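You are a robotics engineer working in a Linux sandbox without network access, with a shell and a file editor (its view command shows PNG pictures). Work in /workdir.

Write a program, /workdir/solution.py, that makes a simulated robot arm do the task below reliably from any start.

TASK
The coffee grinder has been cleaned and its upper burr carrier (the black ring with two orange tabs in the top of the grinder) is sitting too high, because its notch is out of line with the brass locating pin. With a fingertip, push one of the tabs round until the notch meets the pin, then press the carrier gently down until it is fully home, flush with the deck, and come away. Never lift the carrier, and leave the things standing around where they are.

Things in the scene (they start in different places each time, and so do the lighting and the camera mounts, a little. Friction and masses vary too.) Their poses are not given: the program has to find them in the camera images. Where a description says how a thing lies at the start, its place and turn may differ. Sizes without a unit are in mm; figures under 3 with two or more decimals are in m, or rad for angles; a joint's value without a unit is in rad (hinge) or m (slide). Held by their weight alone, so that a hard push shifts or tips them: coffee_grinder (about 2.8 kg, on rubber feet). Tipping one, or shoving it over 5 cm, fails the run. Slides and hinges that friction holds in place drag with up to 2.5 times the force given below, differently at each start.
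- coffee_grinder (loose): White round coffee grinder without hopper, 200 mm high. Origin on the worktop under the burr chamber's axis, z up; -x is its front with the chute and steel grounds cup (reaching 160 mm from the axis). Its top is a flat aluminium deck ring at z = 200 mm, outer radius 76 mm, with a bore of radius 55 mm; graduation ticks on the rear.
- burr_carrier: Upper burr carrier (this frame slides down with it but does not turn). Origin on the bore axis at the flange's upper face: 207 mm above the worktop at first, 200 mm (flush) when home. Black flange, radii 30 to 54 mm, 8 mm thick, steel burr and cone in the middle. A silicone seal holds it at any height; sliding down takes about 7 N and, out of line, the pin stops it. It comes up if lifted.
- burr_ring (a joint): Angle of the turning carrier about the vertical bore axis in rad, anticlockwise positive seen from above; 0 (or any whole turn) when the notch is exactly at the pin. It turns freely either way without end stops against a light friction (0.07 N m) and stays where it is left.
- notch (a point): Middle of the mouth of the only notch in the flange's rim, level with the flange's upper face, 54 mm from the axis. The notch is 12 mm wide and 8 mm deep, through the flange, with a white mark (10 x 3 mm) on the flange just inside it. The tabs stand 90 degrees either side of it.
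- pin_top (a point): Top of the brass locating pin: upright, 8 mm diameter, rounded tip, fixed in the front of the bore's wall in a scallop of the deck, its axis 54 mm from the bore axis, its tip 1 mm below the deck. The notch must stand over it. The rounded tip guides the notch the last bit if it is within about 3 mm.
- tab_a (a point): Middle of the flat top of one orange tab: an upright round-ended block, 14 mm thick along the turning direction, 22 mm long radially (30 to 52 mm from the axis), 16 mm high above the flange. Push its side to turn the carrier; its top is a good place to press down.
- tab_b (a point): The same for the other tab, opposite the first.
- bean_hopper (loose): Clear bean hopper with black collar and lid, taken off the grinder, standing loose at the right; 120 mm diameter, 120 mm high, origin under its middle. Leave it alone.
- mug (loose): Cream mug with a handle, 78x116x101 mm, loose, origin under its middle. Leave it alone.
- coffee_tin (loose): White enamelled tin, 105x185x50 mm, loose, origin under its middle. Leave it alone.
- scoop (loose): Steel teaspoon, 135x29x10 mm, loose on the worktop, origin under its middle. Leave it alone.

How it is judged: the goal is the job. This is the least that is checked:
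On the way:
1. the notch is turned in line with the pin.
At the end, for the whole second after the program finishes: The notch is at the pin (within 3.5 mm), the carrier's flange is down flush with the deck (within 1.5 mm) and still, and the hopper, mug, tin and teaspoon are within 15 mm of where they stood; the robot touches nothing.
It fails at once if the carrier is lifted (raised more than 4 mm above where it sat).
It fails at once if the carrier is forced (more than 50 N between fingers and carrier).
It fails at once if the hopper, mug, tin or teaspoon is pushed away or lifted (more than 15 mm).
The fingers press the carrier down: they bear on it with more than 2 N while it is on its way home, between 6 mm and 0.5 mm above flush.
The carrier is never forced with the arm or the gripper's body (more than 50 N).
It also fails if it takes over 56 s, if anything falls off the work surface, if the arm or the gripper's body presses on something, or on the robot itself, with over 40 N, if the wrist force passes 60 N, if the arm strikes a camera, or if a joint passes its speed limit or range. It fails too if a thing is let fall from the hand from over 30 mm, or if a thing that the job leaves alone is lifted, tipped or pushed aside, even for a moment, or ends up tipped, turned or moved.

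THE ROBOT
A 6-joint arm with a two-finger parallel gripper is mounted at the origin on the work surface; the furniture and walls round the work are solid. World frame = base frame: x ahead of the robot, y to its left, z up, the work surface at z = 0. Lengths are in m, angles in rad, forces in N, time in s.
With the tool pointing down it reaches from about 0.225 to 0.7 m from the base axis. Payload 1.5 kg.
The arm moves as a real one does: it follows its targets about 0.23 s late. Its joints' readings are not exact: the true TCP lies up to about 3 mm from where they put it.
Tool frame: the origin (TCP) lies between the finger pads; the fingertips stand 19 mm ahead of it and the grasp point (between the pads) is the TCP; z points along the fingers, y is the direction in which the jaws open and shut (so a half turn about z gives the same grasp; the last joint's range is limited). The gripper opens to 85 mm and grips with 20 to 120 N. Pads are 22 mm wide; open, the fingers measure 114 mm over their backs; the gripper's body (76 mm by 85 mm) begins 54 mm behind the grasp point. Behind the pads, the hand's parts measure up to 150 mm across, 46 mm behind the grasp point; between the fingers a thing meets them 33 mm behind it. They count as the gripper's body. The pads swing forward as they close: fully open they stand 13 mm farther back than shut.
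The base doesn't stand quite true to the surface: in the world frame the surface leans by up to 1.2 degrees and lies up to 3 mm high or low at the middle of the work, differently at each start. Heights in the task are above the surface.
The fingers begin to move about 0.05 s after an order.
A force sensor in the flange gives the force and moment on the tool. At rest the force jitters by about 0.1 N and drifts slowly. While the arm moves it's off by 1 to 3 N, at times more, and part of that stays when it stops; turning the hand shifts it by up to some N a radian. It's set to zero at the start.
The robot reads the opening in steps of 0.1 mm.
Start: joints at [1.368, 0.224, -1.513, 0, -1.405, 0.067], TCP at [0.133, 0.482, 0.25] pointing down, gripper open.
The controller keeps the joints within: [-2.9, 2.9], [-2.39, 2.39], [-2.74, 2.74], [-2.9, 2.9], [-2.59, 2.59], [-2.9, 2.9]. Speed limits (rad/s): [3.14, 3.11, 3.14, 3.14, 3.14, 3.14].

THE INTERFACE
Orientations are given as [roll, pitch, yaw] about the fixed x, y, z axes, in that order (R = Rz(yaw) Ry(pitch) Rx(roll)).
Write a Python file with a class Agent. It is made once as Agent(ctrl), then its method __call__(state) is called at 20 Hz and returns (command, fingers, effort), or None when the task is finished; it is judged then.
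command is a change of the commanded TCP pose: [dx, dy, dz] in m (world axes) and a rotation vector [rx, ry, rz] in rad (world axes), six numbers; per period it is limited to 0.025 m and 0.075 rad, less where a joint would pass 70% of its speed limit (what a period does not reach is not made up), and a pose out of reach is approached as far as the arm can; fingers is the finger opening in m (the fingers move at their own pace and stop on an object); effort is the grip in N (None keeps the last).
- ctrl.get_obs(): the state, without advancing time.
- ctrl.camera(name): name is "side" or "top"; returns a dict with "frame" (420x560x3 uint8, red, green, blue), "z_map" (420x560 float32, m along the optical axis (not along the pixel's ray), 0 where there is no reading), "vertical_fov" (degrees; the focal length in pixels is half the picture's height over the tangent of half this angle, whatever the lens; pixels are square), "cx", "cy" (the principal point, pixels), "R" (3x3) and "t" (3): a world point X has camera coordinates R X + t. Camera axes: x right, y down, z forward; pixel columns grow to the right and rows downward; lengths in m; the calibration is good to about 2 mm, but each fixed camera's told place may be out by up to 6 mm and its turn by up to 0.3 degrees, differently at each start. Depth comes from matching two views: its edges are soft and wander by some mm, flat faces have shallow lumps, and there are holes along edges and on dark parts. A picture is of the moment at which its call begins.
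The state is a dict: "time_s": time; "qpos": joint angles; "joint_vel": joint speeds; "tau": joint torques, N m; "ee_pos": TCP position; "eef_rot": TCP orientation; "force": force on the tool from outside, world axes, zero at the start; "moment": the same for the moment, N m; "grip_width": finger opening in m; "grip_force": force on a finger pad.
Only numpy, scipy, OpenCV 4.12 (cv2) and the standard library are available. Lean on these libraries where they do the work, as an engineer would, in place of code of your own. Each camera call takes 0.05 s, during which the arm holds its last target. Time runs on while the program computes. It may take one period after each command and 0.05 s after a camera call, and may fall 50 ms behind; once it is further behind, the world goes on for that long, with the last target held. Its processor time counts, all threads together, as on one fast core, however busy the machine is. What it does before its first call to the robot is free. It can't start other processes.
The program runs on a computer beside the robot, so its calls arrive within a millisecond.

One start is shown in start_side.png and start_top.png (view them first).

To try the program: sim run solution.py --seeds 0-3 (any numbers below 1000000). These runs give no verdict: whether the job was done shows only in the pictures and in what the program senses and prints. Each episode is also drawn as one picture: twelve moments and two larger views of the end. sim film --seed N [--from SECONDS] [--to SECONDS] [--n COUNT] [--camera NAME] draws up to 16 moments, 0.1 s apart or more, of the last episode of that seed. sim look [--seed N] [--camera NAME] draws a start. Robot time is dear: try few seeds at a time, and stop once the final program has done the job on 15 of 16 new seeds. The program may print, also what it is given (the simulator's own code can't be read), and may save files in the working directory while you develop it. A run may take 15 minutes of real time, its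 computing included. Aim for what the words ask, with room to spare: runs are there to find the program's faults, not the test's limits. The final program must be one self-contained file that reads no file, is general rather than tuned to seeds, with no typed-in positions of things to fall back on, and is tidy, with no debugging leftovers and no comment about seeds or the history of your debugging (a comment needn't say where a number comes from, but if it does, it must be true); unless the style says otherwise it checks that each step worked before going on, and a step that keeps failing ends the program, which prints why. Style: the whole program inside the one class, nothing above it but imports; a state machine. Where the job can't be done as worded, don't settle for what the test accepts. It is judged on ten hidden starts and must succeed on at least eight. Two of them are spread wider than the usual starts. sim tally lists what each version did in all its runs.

View /workdir/start_side.png

View /workdir/start_top.png

```bash
cd /workdir; ls -la; sim --help; sim run --help; sim look --help; nproc; python3 -c "import matplotlib; print(matplotlib.__version__)"
```

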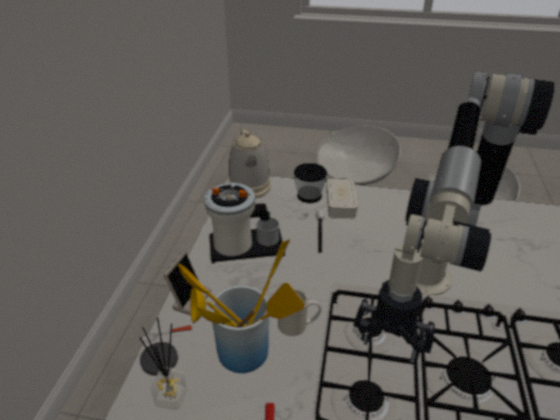

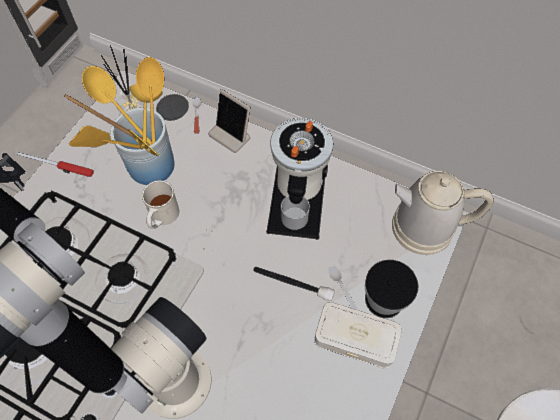

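```text
total 712
drwxr-xr-x  3 agent agent   4096 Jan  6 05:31 .
drwxr-xr-x 23 root  root    4096 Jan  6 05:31 ..
drwxr-xr-x  2 agent agent   4096 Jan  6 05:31 pics
-rw-r--r--  1 agent agent 351331 Jan  1  1970 start_side.png
-rw-r--r--  1 agent agent 361454 Jan  1  1970 start_top.png
usage: sim [-h] {run,look,film,tally} ...

positional arguments:
  {run,look,film,tally}

options:
  -h, --help            show this help message and exit
usage: sim run [-h] [--seeds SEEDS] [--film] program

positional arguments:
  program

options:
  -h, --help     show this help message and exit
  --seeds SEEDS
  --film
usage: sim look [-h] [--seed SEED] [--camera CAMERA]

options:
  -h, --help       show this help message and exit
  --seed SEED
  --camera CAMERA
4
Traceback (most recent call last):
  File "<string>", line 1, in <module>
    import matplotlib; print(matplotlib.__version__)
    ^^^^^^^^^^^^^^^^^
ModuleNotFoundError: No module named 'matplotlib'
```

```bash
cd /workdir; mkdir -p data; cat > cap.py <<'E'
import numpy as np, pickle, time, os
class Agent:
    def __init__(s, ctrl):
        s.c=ctrl
    def __call__(s, st):
        d={'st':st}
        for n in ('top','side'):
            d[n]=[s.c.camera(n) for _ in range(4)]
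        k=len(os.listdir('/workdir/data'))
        pickle.dump(d,open('/workdir/data/c%d_%d.pkl'%(k,int(abs(d['top'][0]['t'][0])*1e5)),'wb'))
        print(k,st)
        for n in ('top','side'):
            c=d[n][0]; print(n,{k:v for k,v in c.items() if k not in('frame','z_map')}, -np.array(c['R']).T@c['t'])
        return None
E
sim run cap.py --seeds 0-5; ls data pics
```

```text
seed 0: ran (1.7 s)
  peaks (forces smoothed over 0.04 s; joint_speed as a share of its limit): {'wrist_N': 0.01, 'joint_speed': 0.0}
  printed:
    2 {'time_s': 0.0, 'qpos': array([ 1.36759546e+00,  2.24362757e-01, -1.51386022e+00,  1.15866277e-04,
           -1.40459404e+00,  6.65857331e-02]), 'joint_vel': array([ 0.00143229, -0.00090923, -0.00325646, -0.00093659, -0.00211186,
           -0.00032792]), 'tau': array([-4.19754102e-03, -1.83971865e+01,  1.69065383e+01, -6.00576437e-01,
           -3.71364352e-02,  7.04838592e-03]), 'ee_pos': array([0.1332129 , 0.48167792, 0.24971904]), 'eef_rot': array([-3.14156013e+00,  1.22925003e-03,  1.30099050e+00]), 'force': array([0., 0., 0.]), 'moment': array([-3.56565550e-05, -5.01699120e-04,  3.03483015e-04]), 'grip_force': 0.0, 'grip_width': 0.085358}
    top {'vertical_fov': 41.45661975965815, 'cx': 280.462320211259, 'cy': 208.45214166860438, 'R': array([[ 0.41360078, -0.91042492, -0.00780158],
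           [-0.78926546, -0.35426081, -0.50155689],
           [ 0.4538661 ,  0.21360184, -0.86508949]]), 't': array([-0.23268099,  0.42409711,  1.2447064 ])} [-0.1339678  -0.32746917  1.28767597]
    side {'vertical_fov': 46.89910980503784, 'cx': 277.0893782297471, 'cy': 206.50980457381348, 'R': array([[-0.98395281, -0.17800106, -0.01234894],
           [-0.09494556,  0.5809227 , -0.80840222],
           [ 0.15107023, -0.79425716, -0.58850093]]), 't': array([0.42243666, 0.20505835, 1.4428091 ])} [0.21716161 1.10203258 1.02008077]
seed 1: ran (1.7 s)
  peaks (forces smoothed over 0.04 s; joint_speed as a share of its limit): {'wrist_N': 0.01, 'joint_speed': 0.0}
  printed:
    1 {'time_s': 0.0, 'qpos': array([ 1.36761797e+00,  2.24360384e-01, -1.51387330e+00,  1.14866584e-04,
           -1.40459748e+00,  6.66032586e-02]), 'joint_vel': array([-6.90674854e-04,  6.00889435e-04, -2.24937485e-03, -8.56811053e-05,
            3.00031863e-03,  2.08909093e-03]), 'tau': array([-2.97088469e-01, -2.50615773e+01,  1.70025420e+01, -6.25920815e-01,
            1.26431972e-02,  1.63871274e-02]), 'ee_pos': array([0.13320119, 0.4816753 , 0.24971479]), 'eef_rot': array([-3.14156207e+00,  1.24330593e-03,  1.30099566e+00]), 'force': array([0., 0., 0.]), 'moment': array([0.00581498, 0.00387643, 0.00219115]), 'grip_force': 0.0, 'grip_width': 0.085358}
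    top {'vertical_fov': 41.45661975965815, 'cx': 280.462320211259, 'cy': 208.45214166860438, 'R': array([[ 0.4000326 , -0.91631049, -0.01868191],
           [-0.81509036, -0.34637511, -0.46438346],
           [ 0.41904848,  0.20099596, -0.88543718]]), 't': array([-0.2259389 ,  0.3963684 ,  1.25705266])} [-0.11330703 -0.32240055  1.29288711]
    side {'vertical_fov': 46.89910980503784, 'cx': 277.0893782297471, 'cy': 206.50980457381348, 'R': array([[-0.98656331, -0.16303635,  0.0105822 ],
           [-0.10496043,  0.58283409, -0.80578393],
           [ 0.1252044 , -0.79606757, -0.59211509]]), 't': array([0.41966919, 0.2035312 , 1.46927016])} [0.25143386 1.11943474 1.02953818]
seed 2: ran (1.7 s)
  peaks (forces smoothed over 0.04 s; joint_speed as a share of its limit): {'wrist_N': 0.03, 'joint_speed': 0.0}
  printed:
    0 {'time_s': 0.0, 'qpos': array([ 1.36760761e+00,  2.24370969e-01, -1.51386424e+00,  1.13956813e-04,
           -1.40459795e+00,  6.66085487e-02]), 'joint_vel': array([-0.00096984, -0.00104164,  0.00206027,  0.00105177,  0.00181823,
           -0.00203662]), 'tau': array([ 6.38422468e-02, -1.85041730e+01,  1.68851274e+01, -5.94189742e-01,
           -4.24652204e-02, -1.26343156e-02]), 'ee_pos': array([0.13320704, 0.48167682, 0.24971335]), 'eef_rot': array([-3.14156311e+00,  1.24523667e-03,  1.30098016e+00]), 'force': array([0., 0., 0.]), 'moment': array([-8.92665110e-05,  8.44789272e-04,  6.37050058e-04]), 'grip_force': 0.0, 'grip_width': 0.085358}
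    top {'vertical_fov': 41.45661975965815, 'cx': 280.462320211259, 'cy': 208.45214166860438, 'R': array([[ 0.39527247, -0.91817915, -0.02658419],
           [-0.80183988, -0.33078088, -0.49763121],
           [ 0.44812106,  0.21801618, -0.86698123]]), 't': array([-0.22572931,  0.41138149,  1.27656995])} [-0.15297121 -0.34949572  1.30547763]
    side {'vertical_fov': 46.89910980503784, 'cx': 277.0893782297471, 'cy': 206.50980457381348, 'R': array([[-0.98381455, -0.17719142, -0.02668574],
           [-0.08594846,  0.59730051, -0.79739888],
           [ 0.15723164, -0.78219902, -0.60286226]]), 't': array([0.45444221, 0.19111664, 1.44796007])} [0.2358479  1.09896213 1.0374438 ]
seed 3: ran (1.7 s)
  peaks (forces smoothed over 0.04 s; joint_speed as a share of its limit): {'wrist_N': 0.01, 'joint_speed': 0.0}
  printed:
    3 {'time_s': 0.0, 'qpos': array([ 1.36758439e+00,  2.24367024e-01, -1.51387222e+00,  1.06627208e-04,
           -1.40458328e+00,  6.65997963e-02]), 'joint_vel': array([-0.00152437,  0.00152107,  0.00047109,  0.00154194, -0.00060431,
           -0.00184061]), 'tau': array([ 3.59577527e-01, -1.84349234e+01,  1.26244219e+01, -5.40162192e-01,
           -2.49116490e-02, -2.49155203e-03]), 'ee_pos': array([0.13322057, 0.48167475, 0.2497123 ]), 'eef_rot': array([-3.14156960e+00,  1.23414297e-03,  1.30096690e+00]), 'force': array([0., 0., 0.]), 'moment': array([-0.00457781,  0.00071701,  0.00348978]), 'grip_force': 0.0, 'grip_width': 0.085358}
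    top {'vertical_fov': 41.45661975965815, 'cx': 280.462320211259, 'cy': 208.45214166860438, 'R': array([[ 0.42722282, -0.90414592, -0.00091057],
           [-0.7820742 , -0.36903632, -0.50216744],
           [ 0.4536966 ,  0.21524952, -0.86476993]]), 't': array([-0.23765987,  0.39892675,  1.26170343])} [-0.15890652 -0.3392418   1.29119481]
    side {'vertical_fov': 46.89910980503784, 'cx': 277.0893782297471, 'cy': 206.50980457381348, 'R': array([[-0.97635498, -0.2161635 ,  0.00207278],
           [-0.13038591,  0.58121745, -0.80323458],
           [ 0.17242526, -0.78451235, -0.59565922]]), 't': array([0.42829019, 0.20173563, 1.4398787 ])} [0.19619528 1.10493106 1.01883031]
seed 4: ran (1.7 s)
  peaks (forces smoothed over 0.04 s; joint_speed as a share of its limit): {'wrist_N': 0.02, 'joint_speed': 0.0}
  printed:
    5 {'time_s': 0.0, 'qpos': array([ 1.36761443e+00,  2.24360010e-01, -1.51387131e+00,  1.23243819e-04,
           -1.40459678e+00,  6.65991719e-02]), 'joint_vel': array([-0.0002324 ,  0.00073511, -0.00084227, -0.00135091, -0.00096719,
            0.00086392]), 'tau': array([-2.12739762e-01, -2.50546043e+01,  1.69987642e+01, -6.11796334e-01,
           -1.80260635e-02, -9.55585882e-03]), 'ee_pos': array([0.13320072, 0.48167616, 0.24971543]), 'eef_rot': array([-3.14155362e+00,  1.24079565e-03,  1.30099482e+00]), 'force': array([0., 0., 0.]), 'moment': array([ 0.00081207, -0.00151884,  0.00710741]), 'grip_force': 0.0, 'grip_width': 0.085358}
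    top {'vertical_fov': 41.45661975965815, 'cx': 280.462320211259, 'cy': 208.45214166860438, 'R': array([[ 0.37007609, -0.92884561, -0.01701526],
           [-0.81470493, -0.31568905, -0.48641165],
           [ 0.4464298 ,  0.19387174, -0.87356407]]), 't': array([-0.23180596,  0.43076635,  1.24183381])} [-0.11765831 -0.3200802   1.29040693]
    side {'vertical_fov': 46.89910980503784, 'cx': 277.0893782297471, 'cy': 206.50980457381348, 'R': array([[-0.97693802, -0.21058363,  0.03530786],
           [-0.15027408,  0.5606149 , -0.8143271 ],
           [ 0.15168985, -0.80085296, -0.57933127]]), 't': array([0.4311721 , 0.24463958, 1.46040921])} [0.23646215 1.12322224 1.0300536 ]
seed 5: ran (1.7 s)
  peaks (forces smoothed over 0.04 s; joint_speed as a share of its limit): {'wrist_N': 0.02, 'joint_speed': 0.0}
  printed:
    4 {'time_s': 0.0, 'qpos': array([ 1.36760530e+00,  2.24365287e-01, -1.51386718e+00,  1.04764001e-04,
           -1.40458733e+00,  6.65909929e-02]), 'joint_vel': array([ 0.00105733,  0.00308047, -0.00142327, -0.00236895,  0.002019  ,
            0.00013887]), 'tau': array([-1.14616059e-02, -1.85981683e+01,  1.68483376e+01, -5.87671611e-01,
           -6.78193735e-02,  8.20942772e-03]), 'ee_pos': array([0.13321116, 0.48167809, 0.24971536]), 'eef_rot': array([-3.14157124e+00,  1.23129636e-03,  1.30099693e+00]), 'force': array([0., 0., 0.]), 'moment': array([-0.00684011, -0.00240574, -0.00058356]), 'grip_force': 0.0, 'grip_width': 0.085358}
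    top {'vertical_fov': 41.45661975965815, 'cx': 280.462320211259, 'cy': 208.45214166860438, 'R': array([[ 0.38478956, -0.92268486, -0.02428259],
           [-0.80049717, -0.3205052 , -0.50643924],
           [ 0.45950112,  0.21431068, -0.86193367]]), 't': array([-0.2278219 ,  0.4227181 ,  1.27295541])} [-0.15887631 -0.34753241  1.30575206]
    side {'vertical_fov': 46.89910980503784, 'cx': 277.0893782297471, 'cy': 206.50980457381348, 'R': array([[-0.98743975, -0.15681109, -0.0193137 ],
           [-0.08082452,  0.6063827 , -0.79105462],
           [ 0.13575763, -0.77955776, -0.61144057]]), 't': array([0.43469693, 0.17415462, 1.44802316])} [0.2467328  1.09137864 1.03154152]
6 run
data:
c0_22572.pkl
c1_22593.pkl
c2_23268.pkl
c3_23765.pkl
c4_22782.pkl
c5_23180.pkl

pics:
```

```bash
cd /workdir; cat > v.py <<'E'
import numpy as np, pickle, glob, cv2
rows=[]
def cloud(c):
    f=210/np.tan(np.radians(c['vertical_fov'])/2)
    v,u=np.mgrid[:420,:560]; z=c['z_map']
    P=np.stack([(u-c['cx'])/f*z,(v-c['cy'])/f*z,z],-1)
    return (P-c['t'])@c['R'],f
full=[]
for fn in sorted(glob.glob('data/c*.pkl')):
    d=pickle.load(open(fn,'rb')); row=[]
    c=d['top'][0]; W,f=cloud(c); im=c['frame'].astype(float)
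    hsv=cv2.cvtColor(c['frame'],cv2.COLOR_RGB2HSV)
    m=(hsv[...,0]>4)&(hsv[...,0]<15)&(hsv[...,1]>170)&(hsv[...,2]>100)&(abs(W[...,2]-.215)<.025)&(abs(W[...,1])<.2)
    X=np.median(W[m],0); print(fn,X,m.sum(), np.abs(d['top'][0]['frame'].astype(float)-d['top'][1]['frame']).mean(),np.median(np.abs(d['top'][0]['z_map']-d['top'][1]['z_map'])))
    X=W[m].mean(0)
    for n in('top','side'):
        c=d[n][0]; W,f=cloud(c); p=c['R']@X+c['t']; u=int(p[0]/p[2]*f+c['cx']); v=int(p[1]/p[2]*f+c['cy'])
        r=45 if n=='top' else 35
        im=np.mean([k['frame'] for k in d[n]],0).astype(np.uint8)
        row.append(cv2.resize(im[v-r:v+r,u-r:u+r,::-1],(450,450),interpolation=cv2.INTER_CUBIC))
        h=np.clip((W[v-r:v+r,u-r:u+r,2]-.17)/.06*255,0,255).astype(np.uint8); h=cv2.applyColorMap(h,cv2.COLORMAP_JET); h[c['z_map'][v-r:v+r,u-r:u+r]==0]=0
        row.append(cv2.resize(h,(450,450),interpolation=cv2.INTER_NEAREST))
    rows.append(np.hstack(row)); full.append(d['top'][0]['frame'][...,::-1])
cv2.imwrite('a.png',np.vstack(rows[:3]));cv2.imwrite('b.png',np.vstack(rows[3:6]))
cv2.imwrite('c.png',np.vstack([np.hstack(full[:3]),np.hstack(full[3:6])]))
E
python3 v.py
```

View /workdir/a.png

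View /workdir/b.png

View /workdir/c.png

```text
data/c0_22572.pkl [0.50060561 0.03235768 0.21808075] 110 1.4700722789115646 0.0048770905
data/c1_22593.pkl [5.69864121e-01 5.41696352e-04 2.06267265e-01] 85 1.4303047052154194 0.0048666596
data/c2_23268.pkl [0.50680824 0.07973031 0.21754224] 120 1.4077423469387755 0.004903823
data/c3_23765.pkl [0.58894401 0.02789166 0.21118352] 88 1.437281746031746 0.004831314
data/c4_22782.pkl [ 0.58684123 -0.02124834  0.20412758] 70 1.6155555555555556 0.004634857
data/c5_23180.pkl [ 0.60959832 -0.05365457  0.21079245] 75 1.4339753401360544 0.0048719645
```

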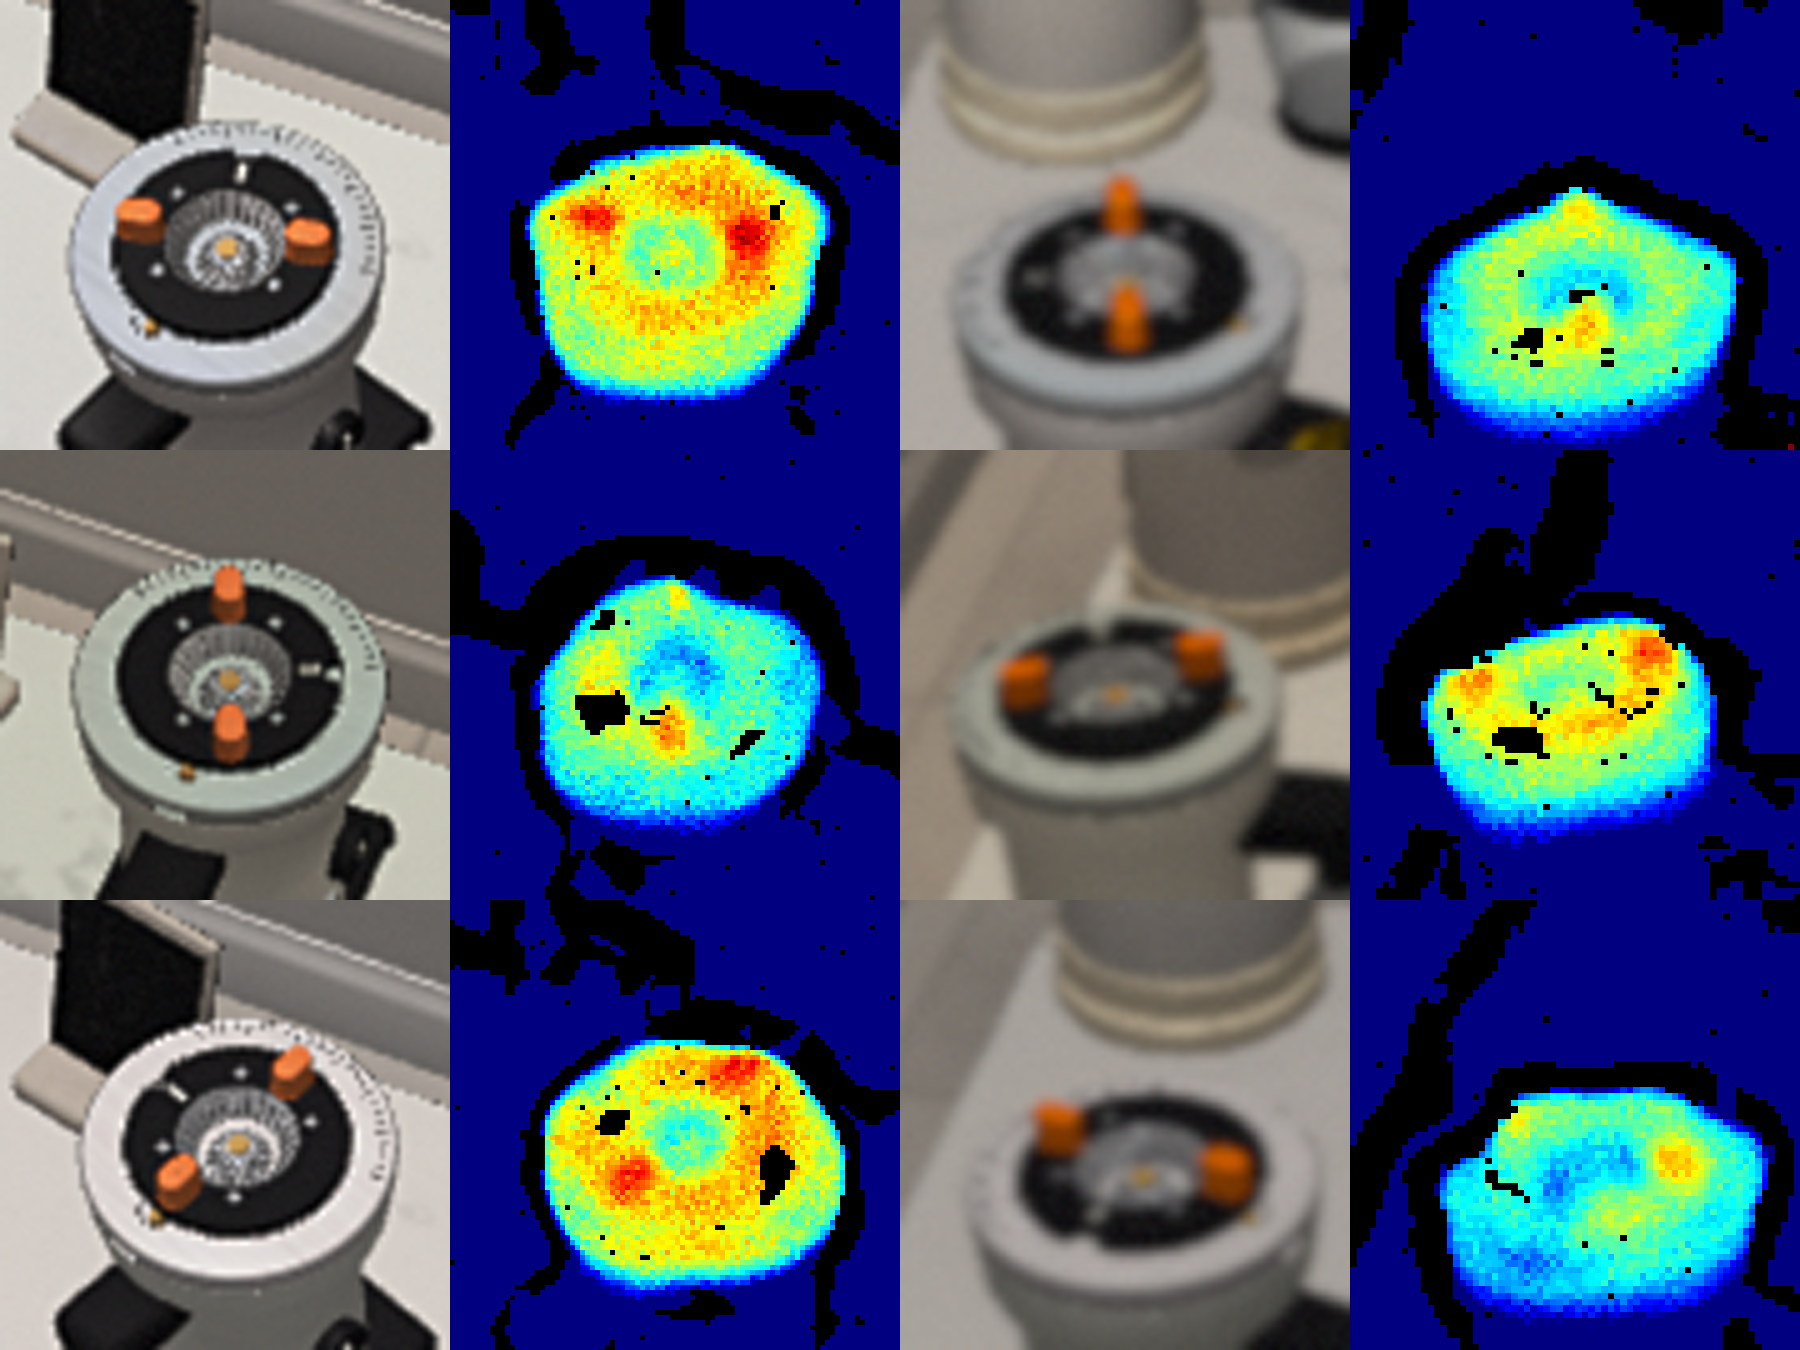

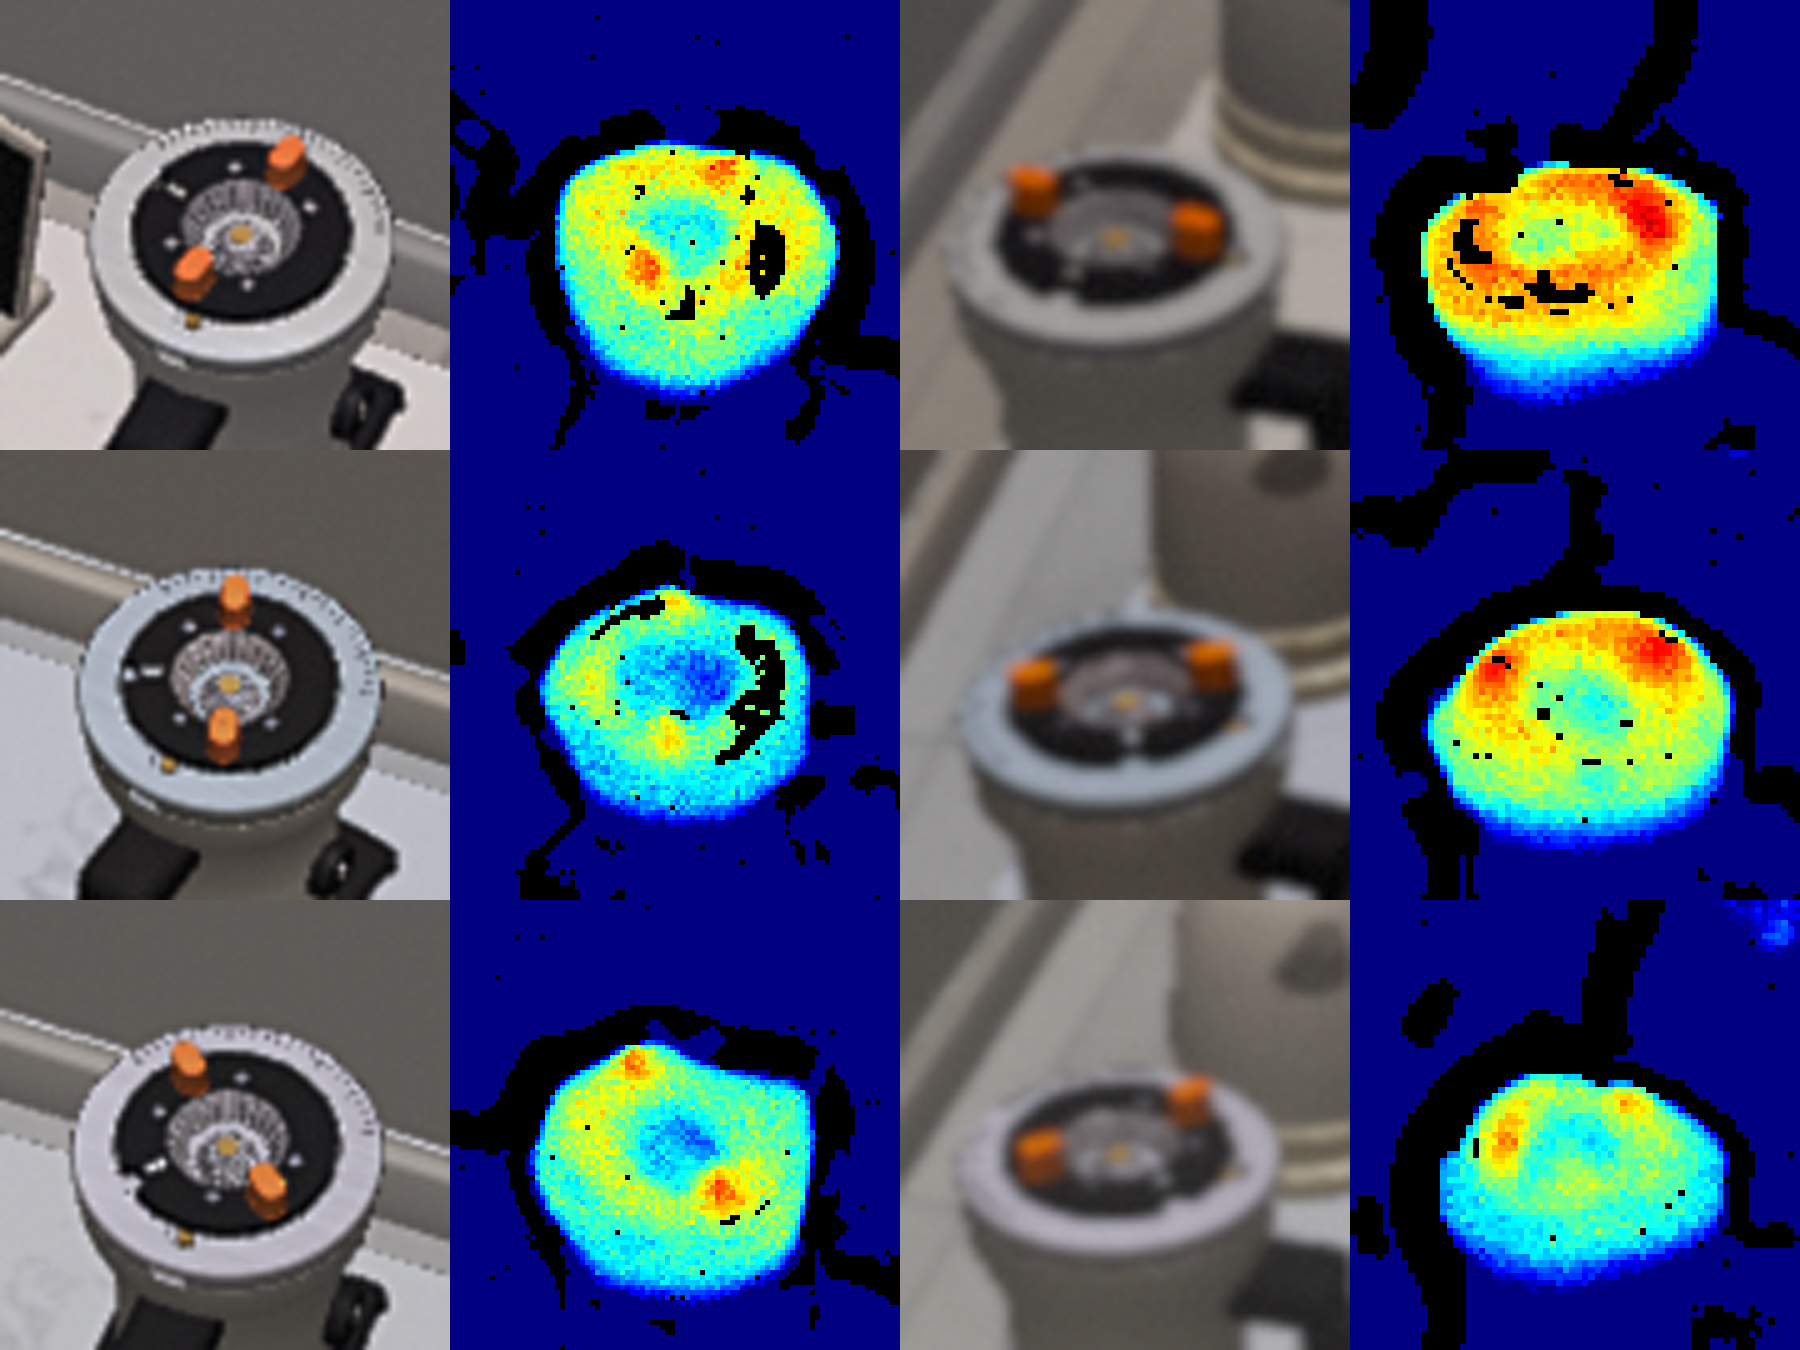

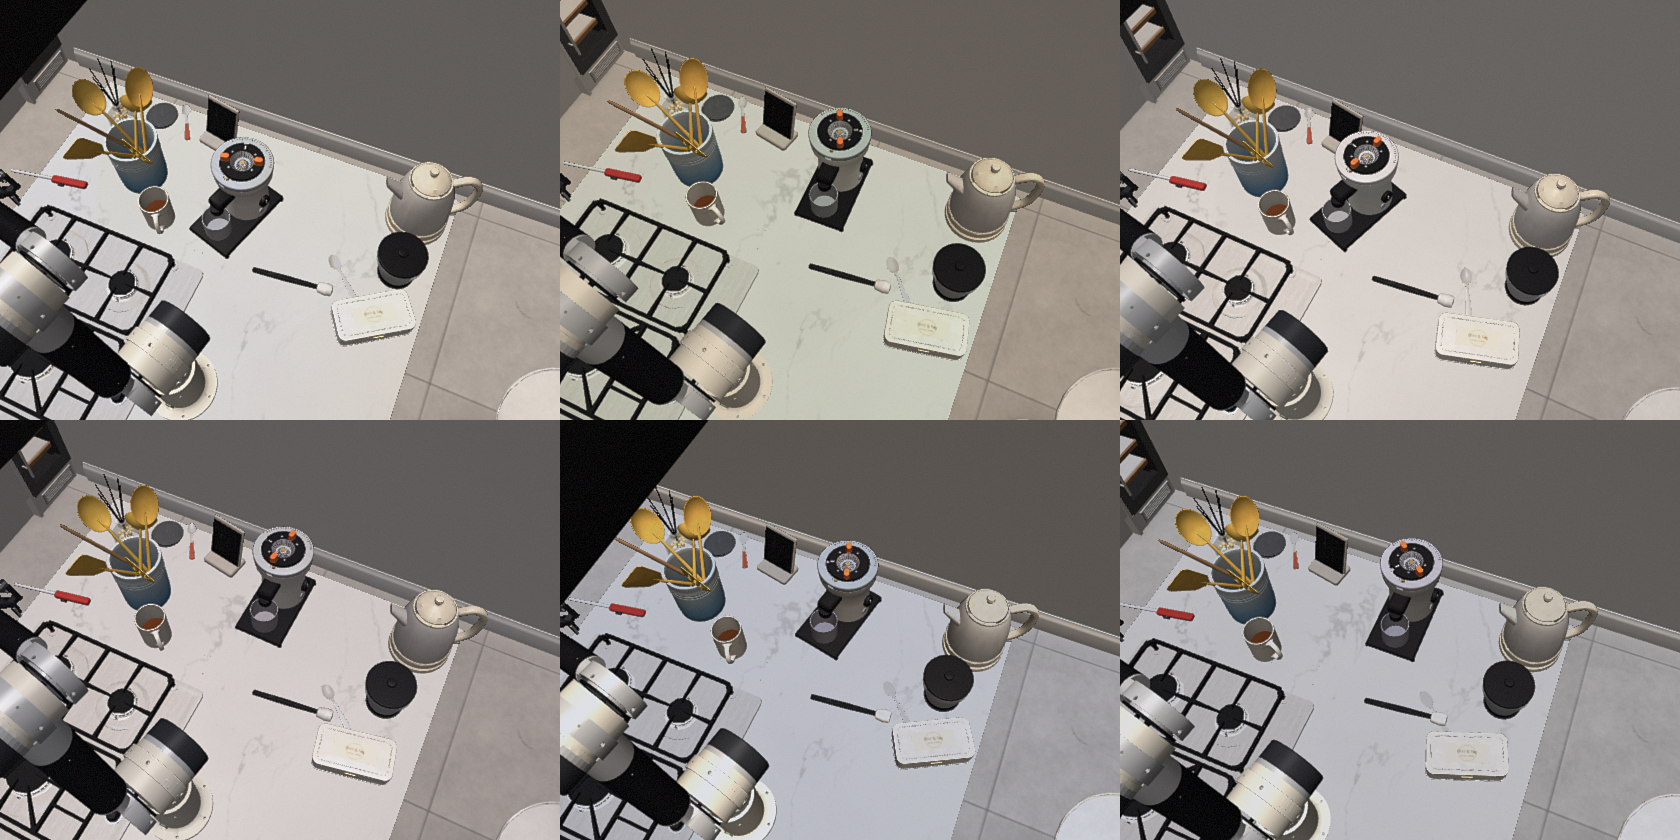

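```bash
cd /workdir; cat > h.py <<'E'
import numpy as np, pickle, glob, cv2
exec(open('v.py').read().split('full=[]')[0])
out=[]
for fn in sorted(glob.glob('data/c*.pkl'))[:2]:
    d=pickle.load(open(fn,'rb')); H=np.zeros((280,280))
    for n in('top','side'):
        c=dict(d[n][0]); z=np.array([k['z_map'] for k in d[n]]); c['z_map']=np.where(z.min(0)>0,z.mean(0),0)
        W,f=cloud(c); P=W[c['z_map']>0]
        i=((1.0-P[:,0])/.005).astype(int); j=((.8-P[:,1])/.005).astype(int); ok=(i>=0)&(i<280)&(j>=0)&(j<280)
        np.maximum.at(H,(i[ok],j[ok]),P[ok,2])
        for lo,hi in((.2,.25),(.25,.3),(.3,.35),(.35,.45)):
            m=(P[:,2]>lo)&(P[:,2]<hi)&(P[:,0]>.27)&(P[:,0]<.7)&(P[:,1]>.18)&(P[:,1]<.7)
            if m.any(): print(n,lo,m.sum(),P[m].min(0).round(3),P[m].max(0).round(3))
    im=cv2.resize(cv2.applyColorMap(np.clip(H/.6*255,0,255).astype(np.uint8),cv2.COLORMAP_JET),None,fx=3,fy=3,interpolation=0)
    for k in range(15):
        cv2.line(im,(k*60,0),(k*60,840),(90,90,90));cv2.line(im,(0,k*60),(840,k*60),(90,90,90))
        cv2.putText(im,'%.1f'%(.8-k*.1),(k*60,12),0,.4,(255,255,255));cv2.putText(im,'%.1f'%(1-k*.1),(0,k*60),0,.4,(255,255,255))
    out.append(im)
cv2.imwrite('a.png',np.hstack(out))
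E
python3 h.py
```

View /workdir/a.png

```text
top 0.2 734 [0.333 0.293 0.2  ] [0.625 0.489 0.25 ]
top 0.25 929 [0.327 0.369 0.25 ] [0.608 0.513 0.295]
side 0.2 484 [0.325 0.328 0.2  ] [0.61  0.488 0.25 ]
side 0.25 460 [0.326 0.358 0.25 ] [0.603 0.507 0.287]
top 0.2 1042 [0.327 0.288 0.2  ] [0.596 0.524 0.25 ]
top 0.25 547 [0.326 0.382 0.25 ] [0.61  0.524 0.28 ]
side 0.2 402 [0.322 0.35  0.201] [0.584 0.478 0.25 ]
side 0.25 421 [0.321 0.38  0.25 ] [0.578 0.501 0.291]
```

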